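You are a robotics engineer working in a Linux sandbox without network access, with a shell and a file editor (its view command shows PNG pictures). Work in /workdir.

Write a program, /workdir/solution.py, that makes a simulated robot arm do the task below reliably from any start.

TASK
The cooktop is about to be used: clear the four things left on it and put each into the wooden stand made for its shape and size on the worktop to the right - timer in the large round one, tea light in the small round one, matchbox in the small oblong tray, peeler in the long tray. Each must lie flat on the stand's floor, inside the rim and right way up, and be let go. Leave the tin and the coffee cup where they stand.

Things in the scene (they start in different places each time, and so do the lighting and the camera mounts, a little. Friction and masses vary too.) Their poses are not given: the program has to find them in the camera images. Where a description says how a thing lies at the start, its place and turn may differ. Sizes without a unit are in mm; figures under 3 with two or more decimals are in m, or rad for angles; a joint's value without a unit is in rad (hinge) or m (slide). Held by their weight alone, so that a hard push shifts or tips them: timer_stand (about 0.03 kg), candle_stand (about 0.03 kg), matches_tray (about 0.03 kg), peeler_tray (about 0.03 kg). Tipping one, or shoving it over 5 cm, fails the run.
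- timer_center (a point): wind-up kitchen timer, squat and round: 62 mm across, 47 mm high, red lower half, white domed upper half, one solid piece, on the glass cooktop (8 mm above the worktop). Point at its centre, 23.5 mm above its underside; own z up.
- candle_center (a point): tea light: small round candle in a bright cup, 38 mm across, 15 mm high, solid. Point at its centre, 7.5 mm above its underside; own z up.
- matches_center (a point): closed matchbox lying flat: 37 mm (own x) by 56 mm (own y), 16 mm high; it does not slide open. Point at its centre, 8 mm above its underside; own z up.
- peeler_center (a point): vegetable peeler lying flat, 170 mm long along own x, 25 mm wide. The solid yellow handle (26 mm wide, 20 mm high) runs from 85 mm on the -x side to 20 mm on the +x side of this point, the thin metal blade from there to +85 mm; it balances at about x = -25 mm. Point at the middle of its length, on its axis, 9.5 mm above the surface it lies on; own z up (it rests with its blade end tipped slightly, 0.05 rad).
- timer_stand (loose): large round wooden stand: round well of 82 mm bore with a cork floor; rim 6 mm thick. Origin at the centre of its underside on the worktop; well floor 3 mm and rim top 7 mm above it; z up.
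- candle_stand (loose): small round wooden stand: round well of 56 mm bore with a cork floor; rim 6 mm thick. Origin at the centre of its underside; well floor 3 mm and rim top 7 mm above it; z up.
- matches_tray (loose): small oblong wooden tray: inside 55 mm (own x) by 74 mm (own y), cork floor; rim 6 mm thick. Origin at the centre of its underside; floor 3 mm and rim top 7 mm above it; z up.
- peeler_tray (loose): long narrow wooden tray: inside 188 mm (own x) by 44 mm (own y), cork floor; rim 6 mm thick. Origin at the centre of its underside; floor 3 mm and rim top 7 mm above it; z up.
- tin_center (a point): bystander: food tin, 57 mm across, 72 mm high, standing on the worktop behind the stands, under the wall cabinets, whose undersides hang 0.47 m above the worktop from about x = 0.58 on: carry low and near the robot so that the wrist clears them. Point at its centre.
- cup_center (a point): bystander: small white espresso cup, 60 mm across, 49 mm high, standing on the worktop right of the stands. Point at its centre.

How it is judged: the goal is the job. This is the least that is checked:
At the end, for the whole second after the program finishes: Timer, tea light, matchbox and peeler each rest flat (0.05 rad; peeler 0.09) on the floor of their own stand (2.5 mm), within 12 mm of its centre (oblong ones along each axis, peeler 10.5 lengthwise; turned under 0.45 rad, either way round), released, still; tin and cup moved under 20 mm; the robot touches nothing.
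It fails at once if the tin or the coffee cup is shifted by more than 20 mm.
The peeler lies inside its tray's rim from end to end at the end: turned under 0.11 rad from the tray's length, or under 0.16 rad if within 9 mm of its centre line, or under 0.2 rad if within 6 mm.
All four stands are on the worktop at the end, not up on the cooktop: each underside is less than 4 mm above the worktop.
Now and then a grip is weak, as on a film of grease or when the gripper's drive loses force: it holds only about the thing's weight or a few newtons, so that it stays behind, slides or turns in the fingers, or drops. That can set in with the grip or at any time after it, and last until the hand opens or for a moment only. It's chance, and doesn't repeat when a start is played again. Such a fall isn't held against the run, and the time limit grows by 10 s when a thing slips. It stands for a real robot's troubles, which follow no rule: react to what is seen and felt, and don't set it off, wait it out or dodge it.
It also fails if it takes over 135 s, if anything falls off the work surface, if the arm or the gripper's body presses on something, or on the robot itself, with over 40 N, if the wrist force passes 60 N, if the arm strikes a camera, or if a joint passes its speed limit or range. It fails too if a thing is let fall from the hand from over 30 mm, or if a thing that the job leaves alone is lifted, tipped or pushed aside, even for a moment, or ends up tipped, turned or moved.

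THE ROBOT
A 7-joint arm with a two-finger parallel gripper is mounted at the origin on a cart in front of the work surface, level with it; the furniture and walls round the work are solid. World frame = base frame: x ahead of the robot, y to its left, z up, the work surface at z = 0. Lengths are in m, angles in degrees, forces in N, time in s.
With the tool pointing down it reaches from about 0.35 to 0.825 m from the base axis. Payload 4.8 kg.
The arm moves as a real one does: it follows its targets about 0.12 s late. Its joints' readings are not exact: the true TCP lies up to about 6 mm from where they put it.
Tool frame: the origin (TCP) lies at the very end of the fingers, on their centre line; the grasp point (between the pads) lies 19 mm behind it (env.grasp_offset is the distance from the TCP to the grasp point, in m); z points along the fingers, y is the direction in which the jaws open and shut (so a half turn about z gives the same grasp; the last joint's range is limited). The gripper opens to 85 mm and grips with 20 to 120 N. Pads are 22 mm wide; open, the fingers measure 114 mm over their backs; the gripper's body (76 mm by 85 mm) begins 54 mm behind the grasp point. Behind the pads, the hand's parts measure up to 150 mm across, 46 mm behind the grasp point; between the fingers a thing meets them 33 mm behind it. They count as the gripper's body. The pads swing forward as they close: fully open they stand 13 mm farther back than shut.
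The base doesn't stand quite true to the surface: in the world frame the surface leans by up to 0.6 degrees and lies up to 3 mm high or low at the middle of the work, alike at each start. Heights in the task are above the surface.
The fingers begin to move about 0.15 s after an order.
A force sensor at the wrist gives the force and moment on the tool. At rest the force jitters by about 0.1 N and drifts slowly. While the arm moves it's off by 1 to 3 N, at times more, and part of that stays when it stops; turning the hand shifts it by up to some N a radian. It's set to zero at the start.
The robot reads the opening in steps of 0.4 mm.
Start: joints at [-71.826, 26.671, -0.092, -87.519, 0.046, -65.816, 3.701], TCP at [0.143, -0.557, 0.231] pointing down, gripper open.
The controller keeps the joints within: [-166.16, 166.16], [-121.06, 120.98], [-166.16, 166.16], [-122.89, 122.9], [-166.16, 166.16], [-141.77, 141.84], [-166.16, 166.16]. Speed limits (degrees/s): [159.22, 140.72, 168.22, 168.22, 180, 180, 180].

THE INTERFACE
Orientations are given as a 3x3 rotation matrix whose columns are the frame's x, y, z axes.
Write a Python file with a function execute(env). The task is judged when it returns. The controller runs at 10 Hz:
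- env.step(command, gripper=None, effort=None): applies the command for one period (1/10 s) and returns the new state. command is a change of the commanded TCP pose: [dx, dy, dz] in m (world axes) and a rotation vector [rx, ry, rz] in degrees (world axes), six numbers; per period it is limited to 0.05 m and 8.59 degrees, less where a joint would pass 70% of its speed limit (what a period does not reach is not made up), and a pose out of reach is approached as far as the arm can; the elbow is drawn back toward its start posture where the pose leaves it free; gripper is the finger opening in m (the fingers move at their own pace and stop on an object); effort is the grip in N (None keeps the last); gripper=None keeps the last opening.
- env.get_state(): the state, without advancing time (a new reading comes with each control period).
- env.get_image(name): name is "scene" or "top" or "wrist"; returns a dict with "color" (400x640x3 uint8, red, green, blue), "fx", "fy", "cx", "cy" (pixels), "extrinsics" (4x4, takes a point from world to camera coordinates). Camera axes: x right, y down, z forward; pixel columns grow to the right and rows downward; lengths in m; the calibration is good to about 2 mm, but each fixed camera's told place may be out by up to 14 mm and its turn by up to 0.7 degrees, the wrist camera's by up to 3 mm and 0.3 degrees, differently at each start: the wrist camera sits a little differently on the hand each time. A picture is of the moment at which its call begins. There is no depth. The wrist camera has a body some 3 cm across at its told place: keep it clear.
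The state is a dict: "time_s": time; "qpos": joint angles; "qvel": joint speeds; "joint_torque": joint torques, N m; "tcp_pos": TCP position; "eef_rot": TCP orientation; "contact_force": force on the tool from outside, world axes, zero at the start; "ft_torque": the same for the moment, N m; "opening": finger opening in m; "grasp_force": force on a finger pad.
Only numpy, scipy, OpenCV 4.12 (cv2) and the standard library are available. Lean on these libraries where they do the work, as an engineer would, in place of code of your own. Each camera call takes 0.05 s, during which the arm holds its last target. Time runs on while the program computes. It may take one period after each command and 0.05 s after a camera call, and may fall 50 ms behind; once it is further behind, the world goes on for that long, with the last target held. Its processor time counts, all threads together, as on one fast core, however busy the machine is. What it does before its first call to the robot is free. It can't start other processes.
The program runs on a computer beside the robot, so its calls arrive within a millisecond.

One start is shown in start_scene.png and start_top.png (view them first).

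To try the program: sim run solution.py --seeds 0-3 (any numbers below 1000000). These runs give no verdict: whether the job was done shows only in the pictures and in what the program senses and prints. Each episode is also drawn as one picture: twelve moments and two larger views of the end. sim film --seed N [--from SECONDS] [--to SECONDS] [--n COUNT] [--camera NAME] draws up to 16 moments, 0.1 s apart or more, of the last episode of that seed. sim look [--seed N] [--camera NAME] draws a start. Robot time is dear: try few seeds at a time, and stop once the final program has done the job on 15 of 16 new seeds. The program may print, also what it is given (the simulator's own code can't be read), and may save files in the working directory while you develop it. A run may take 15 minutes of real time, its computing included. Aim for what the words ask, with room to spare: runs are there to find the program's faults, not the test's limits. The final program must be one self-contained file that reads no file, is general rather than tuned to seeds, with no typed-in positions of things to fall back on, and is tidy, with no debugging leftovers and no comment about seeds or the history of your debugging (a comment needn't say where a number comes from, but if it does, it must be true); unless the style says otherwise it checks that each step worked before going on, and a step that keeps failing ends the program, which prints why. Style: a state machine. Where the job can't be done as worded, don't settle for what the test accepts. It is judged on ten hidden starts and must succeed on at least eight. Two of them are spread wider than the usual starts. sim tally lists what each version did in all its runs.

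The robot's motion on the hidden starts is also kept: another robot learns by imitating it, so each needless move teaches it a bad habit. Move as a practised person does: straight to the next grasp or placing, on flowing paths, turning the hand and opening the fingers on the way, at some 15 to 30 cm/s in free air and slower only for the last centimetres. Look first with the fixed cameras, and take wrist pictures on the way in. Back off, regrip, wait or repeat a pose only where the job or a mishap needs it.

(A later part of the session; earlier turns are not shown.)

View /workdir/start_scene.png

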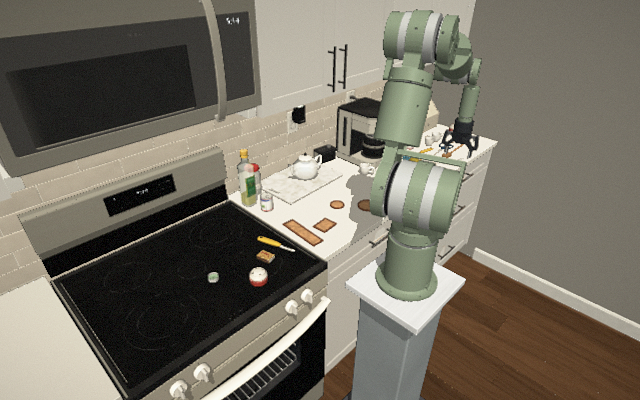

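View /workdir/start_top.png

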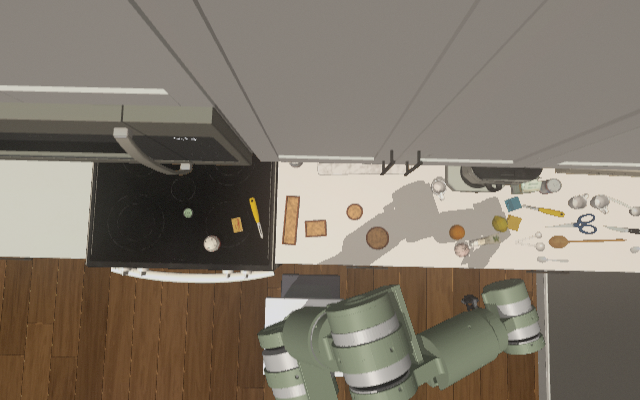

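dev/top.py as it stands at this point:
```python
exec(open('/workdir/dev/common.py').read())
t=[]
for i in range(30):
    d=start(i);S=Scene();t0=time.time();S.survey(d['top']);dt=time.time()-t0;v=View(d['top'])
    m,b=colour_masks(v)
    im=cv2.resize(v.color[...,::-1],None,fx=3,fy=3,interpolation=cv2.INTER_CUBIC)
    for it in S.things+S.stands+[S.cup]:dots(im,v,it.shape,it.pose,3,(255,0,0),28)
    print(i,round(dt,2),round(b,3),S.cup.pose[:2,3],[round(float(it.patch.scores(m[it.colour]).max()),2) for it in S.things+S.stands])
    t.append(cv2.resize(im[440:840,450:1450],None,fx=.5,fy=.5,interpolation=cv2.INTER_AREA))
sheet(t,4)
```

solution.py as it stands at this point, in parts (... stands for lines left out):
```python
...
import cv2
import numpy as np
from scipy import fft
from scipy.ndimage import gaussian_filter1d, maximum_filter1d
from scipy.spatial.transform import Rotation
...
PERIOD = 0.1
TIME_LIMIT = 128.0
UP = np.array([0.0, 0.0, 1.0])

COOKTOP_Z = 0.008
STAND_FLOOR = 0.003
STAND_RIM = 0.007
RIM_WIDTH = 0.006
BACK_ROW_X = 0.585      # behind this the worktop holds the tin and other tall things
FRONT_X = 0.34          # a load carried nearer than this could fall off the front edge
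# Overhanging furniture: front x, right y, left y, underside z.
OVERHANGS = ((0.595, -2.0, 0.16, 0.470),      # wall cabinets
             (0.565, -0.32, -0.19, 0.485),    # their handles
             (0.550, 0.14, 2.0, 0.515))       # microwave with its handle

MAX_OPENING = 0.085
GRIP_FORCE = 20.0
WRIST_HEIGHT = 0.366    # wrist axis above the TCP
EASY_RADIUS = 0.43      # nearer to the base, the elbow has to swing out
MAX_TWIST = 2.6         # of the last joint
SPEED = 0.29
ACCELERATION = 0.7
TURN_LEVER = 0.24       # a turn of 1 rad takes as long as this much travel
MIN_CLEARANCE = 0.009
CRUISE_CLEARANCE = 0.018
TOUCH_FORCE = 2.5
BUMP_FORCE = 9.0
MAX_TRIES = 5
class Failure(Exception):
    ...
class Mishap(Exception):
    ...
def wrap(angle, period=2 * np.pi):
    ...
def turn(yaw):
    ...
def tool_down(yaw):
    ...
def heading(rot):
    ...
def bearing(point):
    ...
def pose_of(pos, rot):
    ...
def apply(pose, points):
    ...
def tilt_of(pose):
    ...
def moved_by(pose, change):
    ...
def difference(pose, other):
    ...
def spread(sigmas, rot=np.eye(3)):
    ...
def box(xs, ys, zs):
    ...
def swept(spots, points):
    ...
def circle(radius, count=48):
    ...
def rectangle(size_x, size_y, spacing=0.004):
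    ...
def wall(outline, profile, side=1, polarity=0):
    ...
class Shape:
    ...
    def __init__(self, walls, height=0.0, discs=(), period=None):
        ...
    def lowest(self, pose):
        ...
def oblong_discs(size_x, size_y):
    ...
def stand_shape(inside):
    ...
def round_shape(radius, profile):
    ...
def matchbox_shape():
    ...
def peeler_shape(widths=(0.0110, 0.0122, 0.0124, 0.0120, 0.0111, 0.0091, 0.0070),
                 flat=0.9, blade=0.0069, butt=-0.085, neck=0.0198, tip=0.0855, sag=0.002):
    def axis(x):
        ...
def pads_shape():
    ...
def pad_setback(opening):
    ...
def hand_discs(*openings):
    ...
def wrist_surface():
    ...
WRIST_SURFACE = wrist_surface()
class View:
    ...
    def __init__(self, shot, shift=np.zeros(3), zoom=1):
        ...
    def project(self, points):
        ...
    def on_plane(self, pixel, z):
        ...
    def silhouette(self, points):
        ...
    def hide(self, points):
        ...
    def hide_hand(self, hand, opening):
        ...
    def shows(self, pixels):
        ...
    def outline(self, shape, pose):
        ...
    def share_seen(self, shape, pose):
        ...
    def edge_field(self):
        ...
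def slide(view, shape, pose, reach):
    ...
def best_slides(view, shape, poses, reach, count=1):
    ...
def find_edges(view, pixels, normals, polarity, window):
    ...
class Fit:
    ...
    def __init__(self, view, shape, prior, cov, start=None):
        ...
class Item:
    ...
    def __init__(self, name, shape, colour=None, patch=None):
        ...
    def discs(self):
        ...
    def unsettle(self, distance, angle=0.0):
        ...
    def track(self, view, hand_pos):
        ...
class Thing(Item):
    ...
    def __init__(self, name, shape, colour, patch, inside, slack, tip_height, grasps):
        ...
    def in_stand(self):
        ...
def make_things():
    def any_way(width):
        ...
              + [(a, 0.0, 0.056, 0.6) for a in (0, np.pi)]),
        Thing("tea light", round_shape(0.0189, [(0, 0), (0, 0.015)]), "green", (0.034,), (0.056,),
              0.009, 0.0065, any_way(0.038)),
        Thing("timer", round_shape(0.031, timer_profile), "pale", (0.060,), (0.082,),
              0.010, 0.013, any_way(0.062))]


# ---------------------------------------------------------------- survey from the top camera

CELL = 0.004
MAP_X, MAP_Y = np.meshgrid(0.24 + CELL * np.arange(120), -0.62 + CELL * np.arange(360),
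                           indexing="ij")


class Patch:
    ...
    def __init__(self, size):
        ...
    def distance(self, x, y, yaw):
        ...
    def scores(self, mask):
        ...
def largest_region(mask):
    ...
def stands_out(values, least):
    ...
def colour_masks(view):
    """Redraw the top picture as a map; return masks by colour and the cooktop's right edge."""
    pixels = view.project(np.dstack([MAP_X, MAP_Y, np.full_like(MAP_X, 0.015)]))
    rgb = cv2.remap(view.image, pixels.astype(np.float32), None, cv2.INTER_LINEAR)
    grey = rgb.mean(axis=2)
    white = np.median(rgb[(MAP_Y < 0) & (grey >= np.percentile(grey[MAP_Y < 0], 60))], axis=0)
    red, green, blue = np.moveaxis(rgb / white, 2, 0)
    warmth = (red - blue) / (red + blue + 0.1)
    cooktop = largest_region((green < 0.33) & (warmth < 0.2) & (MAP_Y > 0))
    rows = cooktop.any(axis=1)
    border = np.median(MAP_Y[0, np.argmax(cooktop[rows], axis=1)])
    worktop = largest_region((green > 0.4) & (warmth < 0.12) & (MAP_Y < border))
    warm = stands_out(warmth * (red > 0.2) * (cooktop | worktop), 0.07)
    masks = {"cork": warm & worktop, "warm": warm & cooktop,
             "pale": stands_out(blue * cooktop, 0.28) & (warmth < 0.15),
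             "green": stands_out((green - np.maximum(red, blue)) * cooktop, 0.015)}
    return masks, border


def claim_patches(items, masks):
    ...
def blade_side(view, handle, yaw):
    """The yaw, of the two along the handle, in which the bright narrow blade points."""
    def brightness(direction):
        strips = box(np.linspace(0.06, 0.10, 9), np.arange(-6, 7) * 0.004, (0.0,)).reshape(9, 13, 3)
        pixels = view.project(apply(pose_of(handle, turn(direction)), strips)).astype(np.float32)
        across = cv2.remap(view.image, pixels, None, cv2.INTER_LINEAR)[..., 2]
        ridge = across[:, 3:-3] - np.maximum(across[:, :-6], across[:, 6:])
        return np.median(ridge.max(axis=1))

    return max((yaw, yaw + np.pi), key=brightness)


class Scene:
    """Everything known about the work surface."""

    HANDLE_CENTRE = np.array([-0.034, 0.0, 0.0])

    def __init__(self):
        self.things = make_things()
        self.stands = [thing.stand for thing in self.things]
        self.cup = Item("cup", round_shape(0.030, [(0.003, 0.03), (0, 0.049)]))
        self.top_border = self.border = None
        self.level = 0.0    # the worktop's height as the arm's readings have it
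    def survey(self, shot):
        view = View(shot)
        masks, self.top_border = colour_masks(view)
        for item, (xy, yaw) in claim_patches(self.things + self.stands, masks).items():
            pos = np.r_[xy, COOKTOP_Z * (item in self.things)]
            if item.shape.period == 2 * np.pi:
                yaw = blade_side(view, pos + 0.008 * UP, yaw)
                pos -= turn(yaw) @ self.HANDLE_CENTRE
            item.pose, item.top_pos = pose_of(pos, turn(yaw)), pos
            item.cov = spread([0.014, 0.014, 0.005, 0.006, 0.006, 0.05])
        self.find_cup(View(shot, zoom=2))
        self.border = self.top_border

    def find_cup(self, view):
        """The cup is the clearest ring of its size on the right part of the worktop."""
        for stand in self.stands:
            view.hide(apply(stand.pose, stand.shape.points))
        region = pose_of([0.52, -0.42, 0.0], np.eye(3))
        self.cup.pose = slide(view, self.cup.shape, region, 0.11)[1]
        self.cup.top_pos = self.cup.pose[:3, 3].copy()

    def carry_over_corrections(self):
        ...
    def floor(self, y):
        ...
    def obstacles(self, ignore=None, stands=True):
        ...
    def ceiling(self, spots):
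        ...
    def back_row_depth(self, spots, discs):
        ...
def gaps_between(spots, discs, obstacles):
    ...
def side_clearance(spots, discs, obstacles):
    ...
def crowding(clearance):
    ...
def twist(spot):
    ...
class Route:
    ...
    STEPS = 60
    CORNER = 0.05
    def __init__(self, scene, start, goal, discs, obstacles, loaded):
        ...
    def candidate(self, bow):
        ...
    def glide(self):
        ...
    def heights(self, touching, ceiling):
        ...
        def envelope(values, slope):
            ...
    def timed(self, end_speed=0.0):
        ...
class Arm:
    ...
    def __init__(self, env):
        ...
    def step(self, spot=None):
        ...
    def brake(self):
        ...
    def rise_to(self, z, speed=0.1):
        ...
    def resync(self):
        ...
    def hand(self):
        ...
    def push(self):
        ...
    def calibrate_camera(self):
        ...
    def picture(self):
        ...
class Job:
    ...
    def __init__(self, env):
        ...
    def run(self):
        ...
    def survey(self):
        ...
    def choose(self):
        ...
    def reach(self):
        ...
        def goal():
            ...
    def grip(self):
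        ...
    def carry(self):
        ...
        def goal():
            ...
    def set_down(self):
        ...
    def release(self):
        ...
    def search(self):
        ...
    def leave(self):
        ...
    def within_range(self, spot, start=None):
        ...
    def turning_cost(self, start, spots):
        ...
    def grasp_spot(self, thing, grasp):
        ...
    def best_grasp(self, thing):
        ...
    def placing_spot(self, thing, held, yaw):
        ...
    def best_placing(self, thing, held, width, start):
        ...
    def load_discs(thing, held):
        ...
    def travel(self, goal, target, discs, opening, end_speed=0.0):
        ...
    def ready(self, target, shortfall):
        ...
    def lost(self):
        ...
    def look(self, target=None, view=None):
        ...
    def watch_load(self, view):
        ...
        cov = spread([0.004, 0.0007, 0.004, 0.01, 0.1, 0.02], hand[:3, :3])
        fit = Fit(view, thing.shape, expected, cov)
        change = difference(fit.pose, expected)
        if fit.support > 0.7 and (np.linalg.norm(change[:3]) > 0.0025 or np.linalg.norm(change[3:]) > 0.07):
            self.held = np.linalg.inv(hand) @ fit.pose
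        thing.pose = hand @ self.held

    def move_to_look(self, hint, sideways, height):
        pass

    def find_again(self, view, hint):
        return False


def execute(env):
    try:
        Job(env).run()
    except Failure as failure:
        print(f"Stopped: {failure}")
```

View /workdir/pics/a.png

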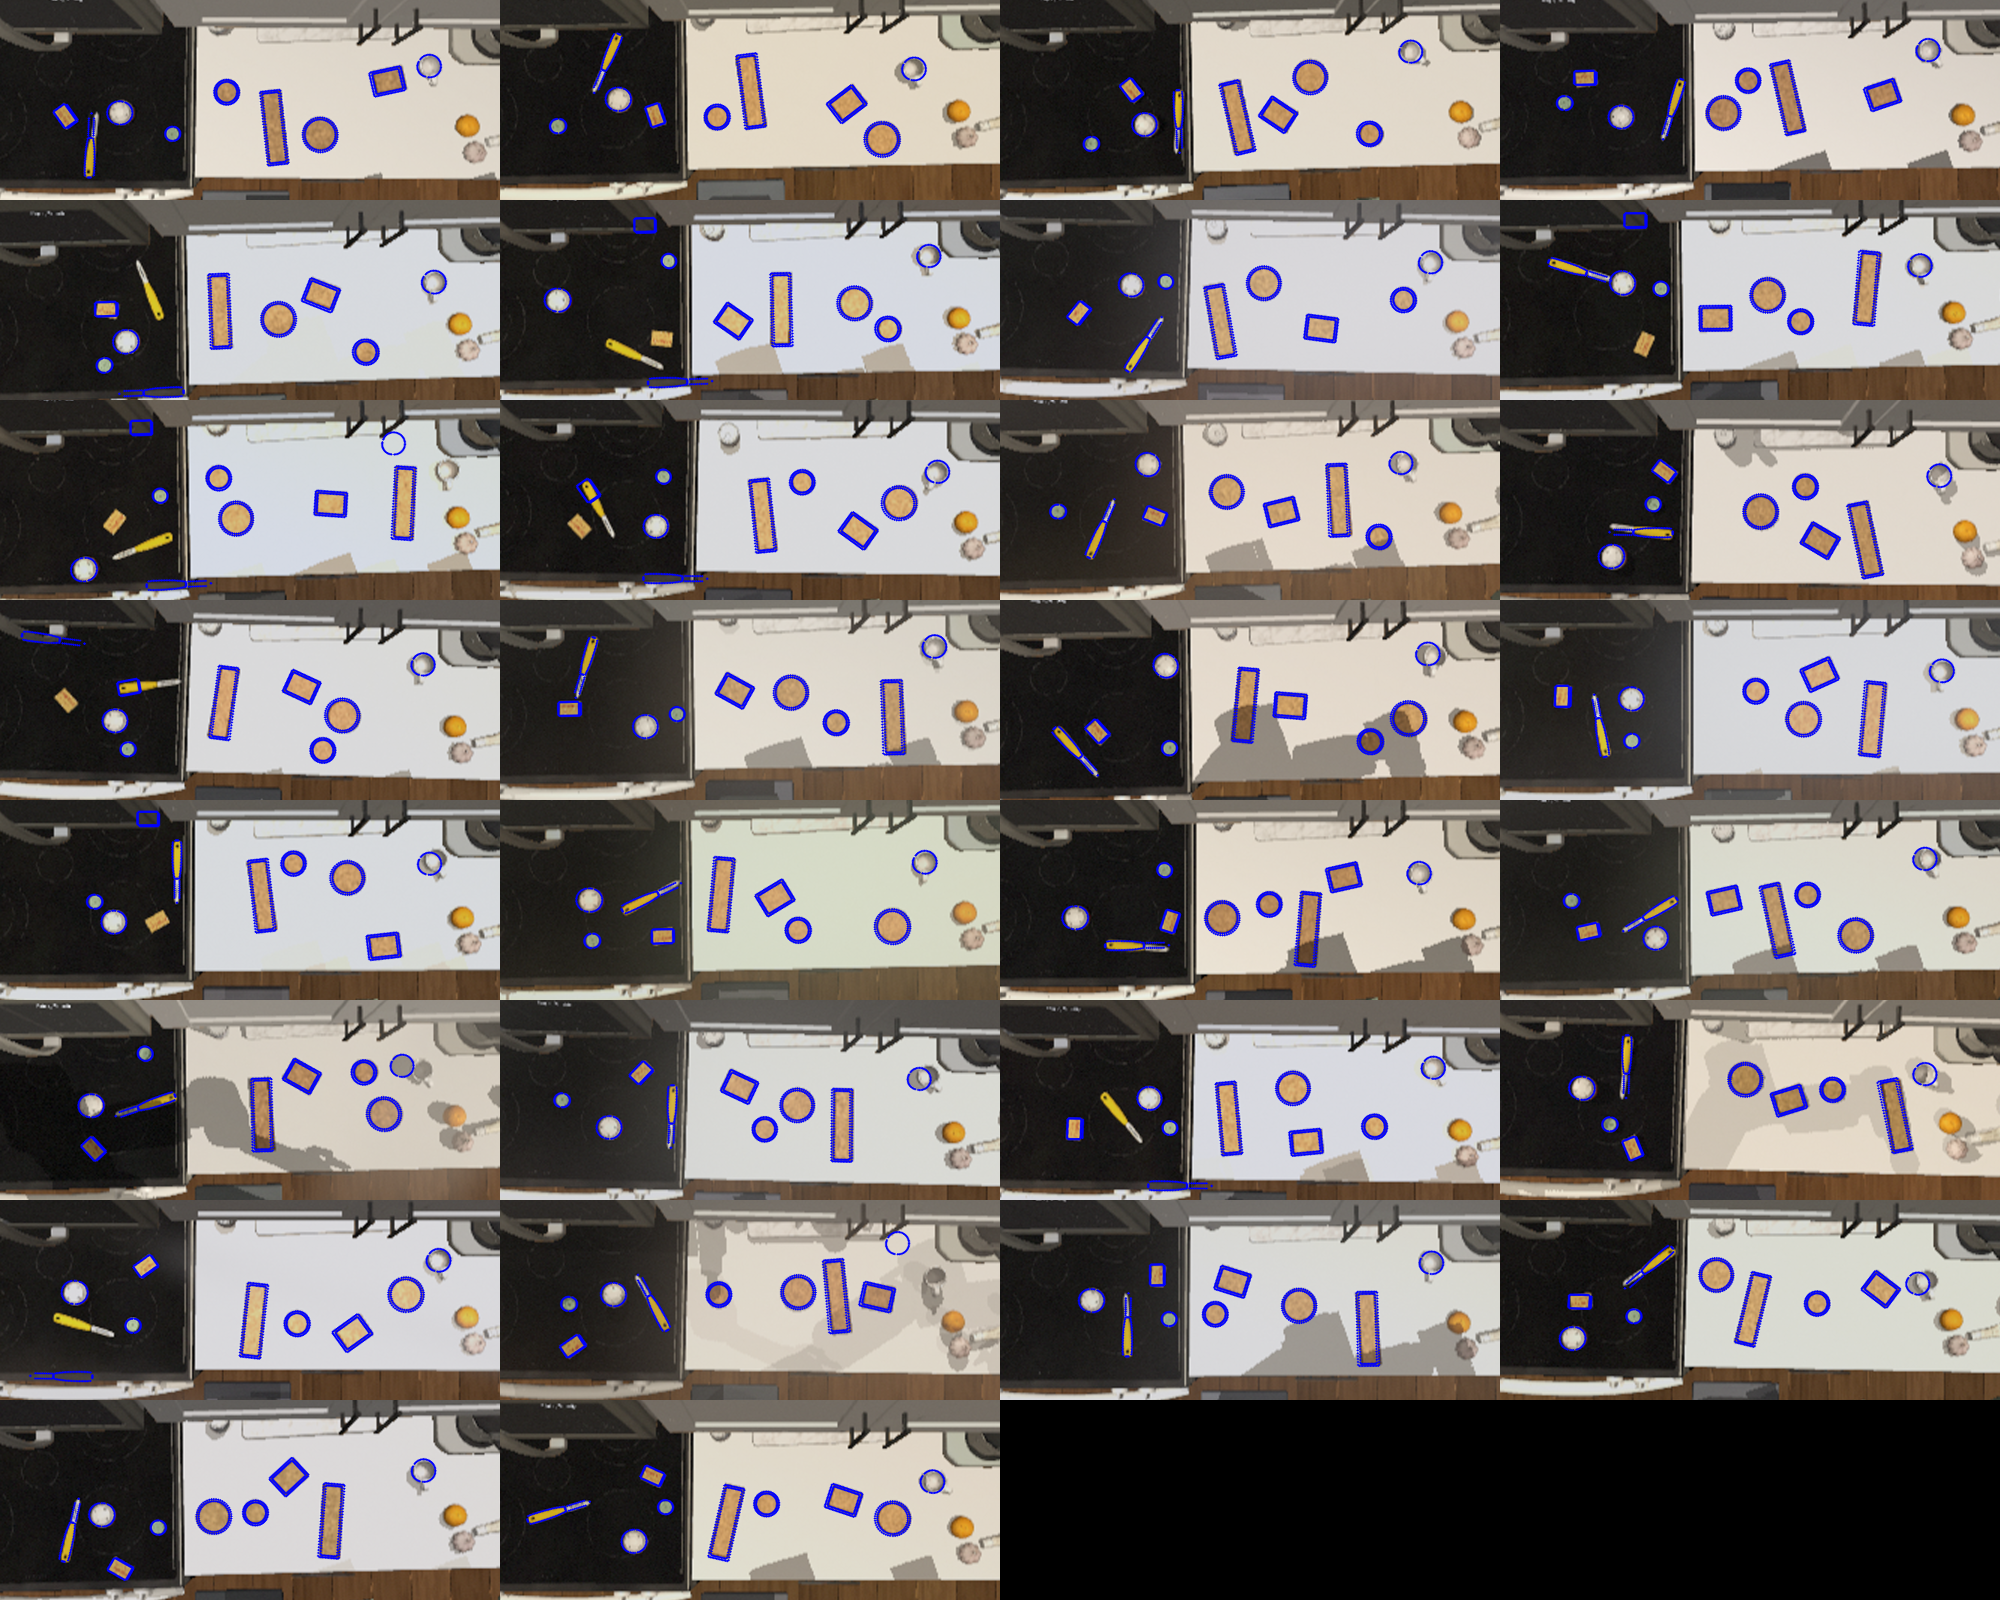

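```bash
cd /workdir; python3 - <<'E'
s=open('solution.py').read()
def rep(a,b):
    global s
    assert a in s,a
    s=s.replace(a,b)
rep('''    warm = stands_out(warmth * (red > 0.2) * (cooktop | worktop), 0.07)
    masks = {"cork": warm & worktop, "warm": warm & cooktop,
''','''    masks = {"cork": stands_out(warmth * (red > 0.2) * worktop, 0.07),
             "warm": stands_out((red - blue) * cooktop, 0.13),
''')
rep('''        region = pose_of([0.52, -0.42, 0.0], np.eye(3))
        self.cup.pose = slide(view, self.cup.shape, region, 0.11)[1]
''','''        region = pose_of([0.50, -0.48, 0.0], np.eye(3))
        self.cup.pose = slide(view, self.cup.shape, region, 0.12)[1]
''')
a=s.index("    def move_to_look");b=s.index("def execute")
s=s[:a]+'''    def move_to_look(self, hint, sideways, height):
        """Bring the wrist camera over a place, clear of whatever may lie under the fingers."""
        arm, scene = self.arm, self.scene
        clear = scene.level + height + self.thing.shape.height
        ceiling = scene.ceiling(arm.spot[None])[0]
        if sideways is None:
            if min(clear, ceiling) > arm.spot[2] + 0.005:
                arm.rise_to(min(clear, ceiling))
            return
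        goal = np.r_[hint[0] - 0.02, hint[1] + sideways, clear, arm.spot[3]]
        goal[:2] *= max(1.0, EASY_RADIUS / np.hypot(*goal[:2]))
        while scene.ceiling(goal[None])[0] < clear:
            goal[0] -= 0.01
        route = Route(scene, arm.spot, goal, hand_discs(arm.opening), scene.obstacles(), False)
        for spot in route.timed()[0]:
            arm.step(spot)

    def find_again(self, view, hint):
        """Look for the thing all round `hint`, nearest places first."""
        thing, shape = self.thing, self.thing.shape
        for other in self.scene.things + [self.scene.cup]:
            if other is not thing:
                view.hide(apply(other.pose, other.shape.points))
        cov = spread([0.02, 0.02, 0.005, 0.06, 0.06, 0.3])
        for starts in self.guesses(view, hint):
            fits = [Fit(view, shape, start, cov) for start in starts]
            fits += [Fit(view, shape, start, cov, fit.pose) for start, fit in zip(starts, fits)]
            for fit in sorted(fits, key=lambda f: -f.support * np.sqrt(f.seen)):
                if fit.seen > 0.6 and fit.support > 0.75 and right_way_up(view, thing, fit.pose):
                    thing.pose, thing.seen_from = fit.pose, self.arm.state["tcp_pos"]
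                    thing.cov = fit.cov + spread([0.002, 0.002, 0.002, 0.02, 0.02, 0.02])
                    return True
        return False

    def guesses(self, view, hint):
        """Yields lists of rough poses for the thing, one list for each place tried."""
        shape = self.thing.shape
        if shape.period == 2 * np.pi:
            for centre, yaw in yellow_bars(view, self.scene.level + 0.016):
                centre[2] = self.scene.floor(centre[1]) + 0.001
                for direction in (yaw, yaw + np.pi):
                    pos = centre - turn(direction) @ HANDLE_CENTRE
                    poses = [pose_of(pos, turn(direction + a)) for a in (-0.05, 0, 0.05)]
                    yield best_slides(view, shape, poses, 0.03)
            return
        yaws = np.radians(np.arange(0, 180, 9)) if shape.period else (0.0,)
        steps = np.arange(-2, 3) * 0.05
        for pos in sorted(box(steps, steps, (0.0,)), key=np.linalg.norm):
            pos = np.r_[hint[:2] + pos[:2], self.scene.floor(hint[1] + pos[1]) + 0.001]
            if view.share_seen(shape, pose_of(pos, np.eye(3))) > 0.3:
                poses = [pose_of(pos, turn(yaw)) for yaw in yaws]
                yield best_slides(view, shape, poses, 0.03, count=2)


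'''+s[b:]
rep('''    HANDLE_CENTRE = np.array([-0.034, 0.0, 0.0])

''','')
rep("self.HANDLE_CENTRE","HANDLE_CENTRE")
rep("BACK_ROW_X = ","HANDLE_CENTRE = np.array([-0.034, 0.0, 0.0])    # in the peeler's frame\nBACK_ROW_X = ")
rep('''# ---------------------------------------------------------------- survey from''','''def yellow_bars(view, z):
    """Centre and yaw of each yellow blob that could be the peeler's handle, largest first."""
    mask = cv2.inRange(cv2.cvtColor(view.color, cv2.COLOR_RGB2HSV), (19, 120, 60), (35, 255, 255))
    mask = cv2.morphologyEx(mask, cv2.MORPH_OPEN, np.ones((7, 7), np.uint8))
    contours = cv2.findContours(mask, cv2.RETR_EXTERNAL, cv2.CHAIN_APPROX_NONE)[0]
    for contour in sorted(contours, key=cv2.contourArea, reverse=True)[:3]:
        points = np.array([view.on_plane(pixel, z) for pixel in contour[::3, 0]])
        dx, dy, x, y = cv2.fitLine(np.float32(points[:, :2]), cv2.DIST_L2, 0, 1e-4, 1e-3).ravel()
        yield np.array([x, y, z]), np.arctan2(dy, dx)


def right_way_up(view, thing, pose):
    """Whether the colours inside a fitted outline are those of this thing's upper side."""
    inside = np.zeros_like(view.hidden)
    cv2.fillConvexPoly(inside, view.silhouette(apply(pose, thing.shape.points)), 1)
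    red, green, blue = view.image[inside > view.hidden].T
    reddish = np.mean((red > 1.6 * green) & (green < 1.3 * blue + 10))
    if thing.colour == "green":    # wax, which the exposure for dark glass may burn out
        return np.mean(green > 1.03 * red) > 0.1 or np.mean(green > 245) > 0.4
    if thing.colour == "pale":
        return np.mean(blue > 0.6 * red) > 0.5 and reddish > 0.004
    return np.mean(red > 1.2 * blue) > 0.3


# ---------------------------------------------------------------- survey from''')
open('solution.py','w').write(s)
E
python3 dev/top.py | awk '{print}' | cut -c1-100 | head -30
cat > dev/tail.py <<'E'

# ---- development logging (appended to a copy of the solution)
import pickle as _pk, time as _t
_LOG=dict(steps=[],shots=[],fits=[],states=[])
_NAMES={}
_Fit0=Fit.__init__
def _fit(self,view,shape,prior,cov,start=None):
    _Fit0(self,view,shape,prior,cov,start)
    _LOG['fits'].append(dict(shot=len(_LOG['shots'])-1,name=_NAMES.get(id(shape),'?'),pose=self.pose,prior=prior,seen=self.seen,support=self.support,sig=np.sqrt(np.diag(self.cov)),held=_J[0].held is not None if _J else False,cam=view.pos))
Fit.__init__=_fit
_J=[]
class _Env:
    def __init__(s,e):s.e=e;s.st=None
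    def get_state(s):s.st=s.e.get_state();return s.st
    def get_image(s,n):
        im=s.e.get_image(n);_LOG['shots'].append(dict(im,name=n,state=s.st,phase=_LOG['states'][-1][1]));return im
    def step(s,c,g=None,e=None):
        g=_inject(s,g)
        s.st=s.e.step(c,g,e);_LOG['steps'].append(dict(s.st,cmd=c,g=g,phase=_LOG['states'][-1][1],spot=_J[0].arm.spot+np.r_[c[:3],np.radians(c[5])]));return s.st
def _inject(s,g):return g
def _wrapstate(n):
    f=getattr(Job,n)
    def w(self):
        _LOG['states'].append((self.arm.state['time_s'],n,self.thing.name if self.thing else ''))
        if n=='set_down':self._exp=self.placing_spot(self.thing,self.held,self.arm.spot[3])
        r=f(self)
        if n=='set_down':_LOG.setdefault('sd',[]).append('dz %.1f F %.1f'%(1000*(self.arm.state['tcp_pos'][2]-self._exp[2]),self.arm.push))
        if n=='release':
            l=np.linalg.inv(self.thing.stand.pose)@self.thing.pose
            print('  %5.1f %-9s off %5.1f %5.1f %5.1f yaw %5.1f tilt %.3f w %.1f %s'%(self.arm.state['time_s'],self.thing.name,*(1000*l[:3,3]),np.degrees(wrap(heading(l),np.pi))*bool(self.thing.shape.period),tilt_of(l),1000*self.held_width,_LOG.pop('sd','BUMP')))
        return r
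    setattr(Job,n,w)
for _n in 'survey choose reach grip carry set_down release search leave'.split():_wrapstate(_n)
def execute(env):
    j=Job(_Env(env));_J[:]=[j]
    for it in j.scene.things+j.scene.stands:_NAMES[id(it.shape)]=it.name
    try:
        try:j.run()
        except Failure as f:print('Stopped:',f)
        _LOG['end']=[env.get_image(n) for n in ('top','scene')]
    finally:
        k=int(abs(_LOG['shots'][0]['extrinsics'][0,3])*1e7);print('  log',k)
        _pk.dump(_LOG,open('/workdir/data/run/%d.pkl'%k,'wb'))
E
mkdir -p data/run; cat > dev/run.sh <<'E'
#!/bin/bash
cd /workdir; cat solution.py dev/tail.py $2 > dev/logged.py; sim run dev/logged.py --seeds $1 | tee -a data/runs.log | grep -v printed: | sed 's/(forces smoothed.*limit)//'
E
chmod +x dev/run.sh
```

View /workdir/pics/a.png

```text
0 0.33 0.14 [ 0.4277 -0.5897] [0.97, 0.99, 1.0, 0.96, 0.96, 0.92, 0.88, 0.93]
1 0.21 0.16 [ 0.4188 -0.5682] [0.93, 0.97, 0.94, 0.97, 0.93, 0.92, 0.9, 0.93]
2 0.19 0.144 [ 0.4396 -0.5901] [0.98, 0.99, 1.0, 0.96, 0.94, 0.94, 0.9, 0.96]
3 0.19 0.128 [ 0.6016 -0.5196] [0.93, 1.0, 0.95, 0.99, 0.97, 0.93, 0.9, 0.93]
4 0.2 0.144 [ 0.4129 -0.5815] [0.93, 0.97, 1.0, 0.97, 0.96, 0.92, 0.9, 0.92]
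5 0.25 0.14 [ 0.4203 -0.589 ] [0.93, 1.0, 0.98, 0.96, 0.94, 0.94, 0.91, 0.94]
6 0.19 0.144 [ 0.4301 -0.5977] [0.97, 1.0, 0.94, 0.93, 0.94, 0.92, 0.89, 0.93]
7 0.1 0.14 [ 0.4387 -0.5905] [0.95, 0.98, 0.98, 0.93, 0.91, 0.94, 0.92, 0.94]
8 0.12 0.136 [ 0.4274 -0.5936] [0.93, 0.99, 0.95, 0.98, 0.97, 0.96, 0.9, 0.95]
9 0.12 0.148 [ 0.4402 -0.5869] [0.97, 0.95, 1.0, 0.99, 0.94, 0.95, 0.9, 0.94]
10 0.13 0.152 [ 0.4236 -0.5816] [0.94, 0.95, 0.95, 0.93, 0.94, 0.91, 0.87, 0.92]
11 0.13 0.14 [ 0.4099 -0.5934] [0.94, 0.98, 0.99, 0.96, 0.96, 0.93, 0.91, 0.94]
12 0.12 0.152 [ 0.4251 -0.5764] [0.93, 0.97, 0.95, 0.96, 0.91, 0.92, 0.89, 0.91]
13 0.12 0.156 [ 0.4419 -0.5845] [0.94, 1.0, 0.95, 0.92, 1.0, 0.94, 0.91, 0.95]
14 0.13 0.152 [ 0.4306 -0.5796] [0.95, 1.0, 1.0, 0.99, 0.95, 0.95, 0.89, 0.95]
15 0.12 0.156 [ 0.4282 -0.584 ] [0.96, 0.96, 0.95, 0.96, 0.94, 0.93, 0.9, 0.92]
16 0.13 0.128 [ 0.5736 -0.535 ] [0.99, 0.96, 0.98, 0.95, 0.93, 0.94, 0.92, 0.95]
17 0.12 0.156 [ 0.4105 -0.5794] [0.92, 1.0, 0.96, 0.98, 0.94, 0.92, 0.89, 0.92]
18 0.12 0.152 [ 0.435  -0.5728] [0.95, 0.97, 0.97, 0.99, 0.93, 0.92, 0.9, 0.92]
19 0.12 0.16 [ 0.4422 -0.57  ] [0.96, 0.99, 0.97, 0.95, 0.92, 0.93, 0.88, 0.93]
20 0.12 0.118 [ 0.5658 -0.474 ] [0.96, 1.0, 1.0, 0.91, 0.94, 0.94, 0.88, 0.91]
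21 0.13 0.164 [ 0.441  -0.5812] [0.96, 0.94, 0.98, 0.97, 1.0, 0.92, 0.88, 0.93]
22 0.14 0.14 [ 0.4237 -0.5961] [0.95, 0.99, 0.98, 0.96, 0.97, 0.93, 0.9, 0.94]
23 0.13 0.132 [ 0.4244 -0.5978] [0.96, 0.97, 0.99, 0.96, 0.93, 0.94, 0.91, 0.94]
24 0.13 0.16 [ 0.4171 -0.5698] [0.95, 0.97, 0.94, 0.92, 0.96, 0.94, 0.92, 0.92]
25 0.14 0.136 [ 0.4178 -0.594 ] [0.93, 0.99, 1.0, 0.99, 0.92, 0.92, 0.87, 0.91]
26 0.12 0.152 [ 0.4066 -0.5801] [0.95, 0.99, 0.99, 0.92, 0.93, 0.9, 0.86, 0.91]
27 0.13 0.132 [ 0.4375 -0.5995] [0.96, 0.95, 1.0, 1.0, 0.97, 0.96, 0.91, 0.95]
28 0.12 0.156 [ 0.4305 -0.5771] [0.95, 0.99, 1.0, 0.98, 0.94, 0.94, 0.9, 0.93]
29 0.12 0.136 [ 0.4292 -0.5866] [0.95, 0.97, 1.0, 0.99, 0.93, 0.92, 0.86, 0.91]
```

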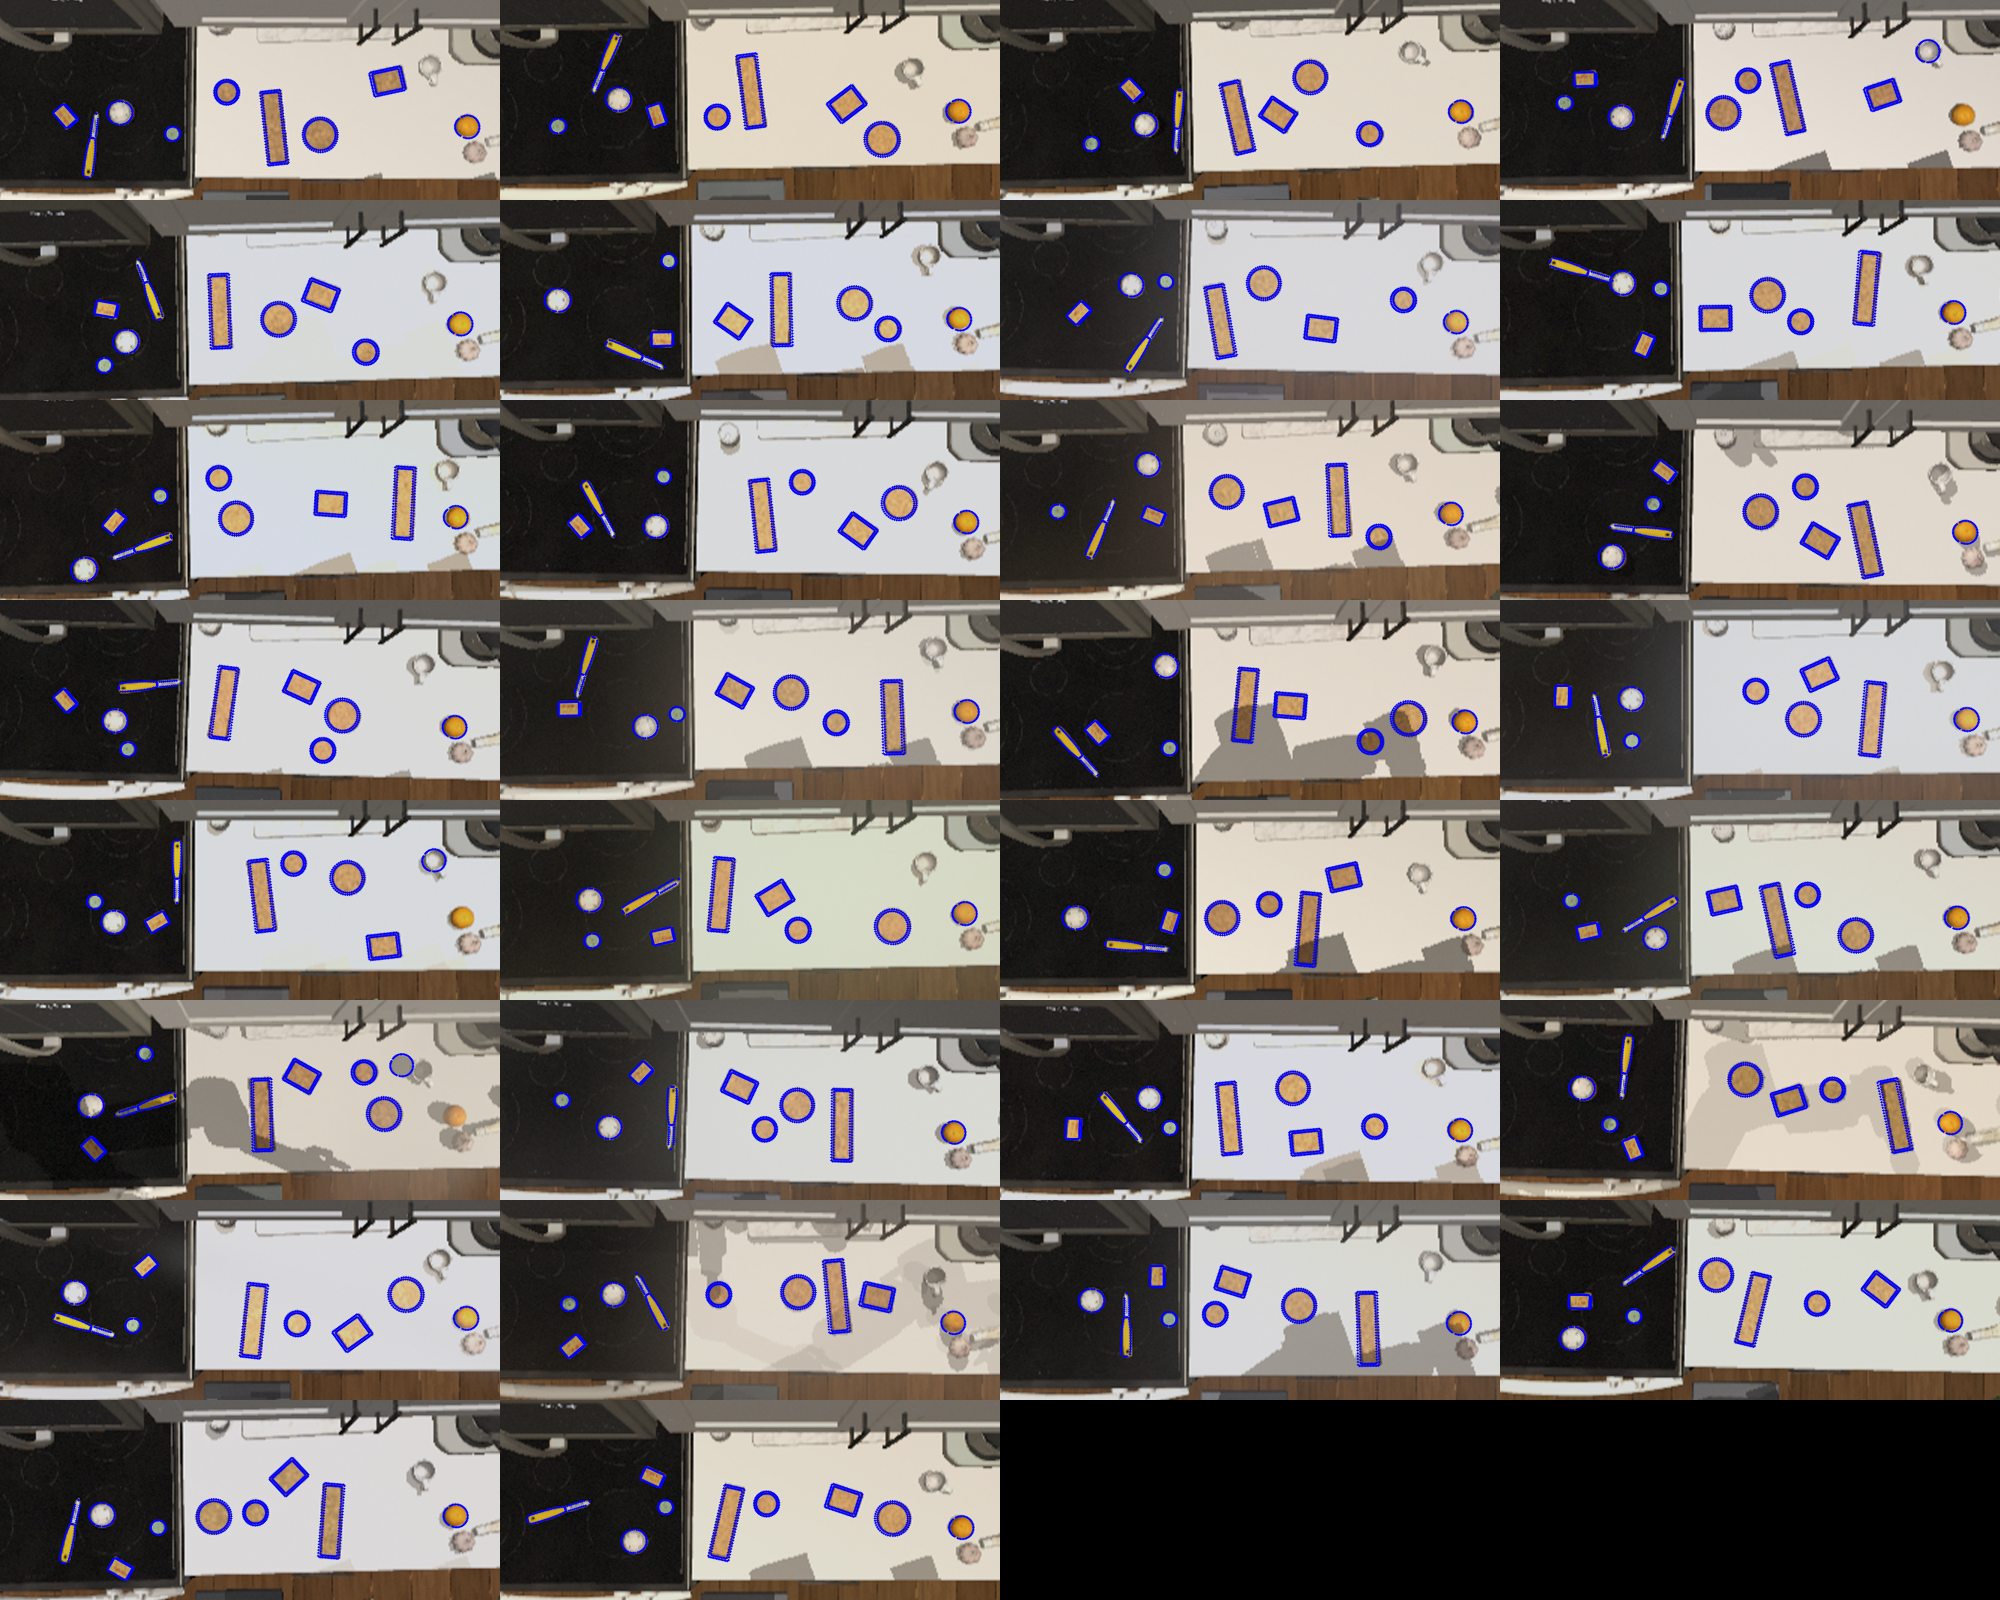

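```bash
cd /workdir; python3 - <<'E'
s=open('solution.py').read()
a=s.index("        for stand in self.stands:\n            view.hide");b=s.index("        self.cup.top_pos")
s=s[:a]+'''        hsv = cv2.cvtColor(view.color, cv2.COLOR_RGB2HSV)
        not_white = np.uint8((hsv[..., 1] > 85) | (hsv[..., 2] < 70))
        view.hidden |= cv2.dilate(not_white, np.ones((7, 7), np.uint8))
        region = pose_of([0.53, -0.45, 0.0], np.eye(3))
        self.cup.pose = slide(view, self.cup.shape, region, 0.125)[1]
'''+s[b:]
open('solution.py','w').write(s)
E
python3 dev/top.py | cut -d'[' -f2 | paste - - - - - -; dev/run.sh 1
```

```text
 0.5863 -0.4955] 	 0.5298 -0.4579] 	 0.599 -0.478] 	 0.6027 -0.5212] 	 0.5233 -0.5211] 	 0.5938 -0.514 ] 
 0.5854 -0.531 ] 	 0.5616 -0.5073] 	 0.5548 -0.5739] 	 0.5588 -0.5029] 	 0.5627 -0.4516] 	 0.559  -0.5301] 
 0.5923 -0.4989] 	 0.6091 -0.5129] 	 0.6054 -0.5132] 	 0.5535 -0.5297] 	 0.5748 -0.5368] 	 0.5453 -0.4824] 
 0.5542 -0.4588] 	 0.6028 -0.4931] 	 0.5666 -0.4718] 	 0.5842 -0.487 ] 	 0.588  -0.5283] 	 0.5359 -0.5688] 
 0.5703 -0.498 ] 	 0.5364 -0.5437] 	 0.5697 -0.5114] 	 0.5446 -0.5365] 	 0.5495 -0.4949] 	 0.5508 -0.5142] 
seed 1: stopped at 12.71 s: the force at the wrist passed 60 N (12.71 s, 0.28 s of it while the program computed)
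  peaks : {'wrist_N': 63.02, 'joint_speed': 0.23}
    8.3 s, matchbox: it is not where it was let go
    10.8 s, matchbox: the fingers closed to 43 mm
      log 293110
seed 1 drawn, picture: /workdir/pics/film_36_1.png
1 run
```

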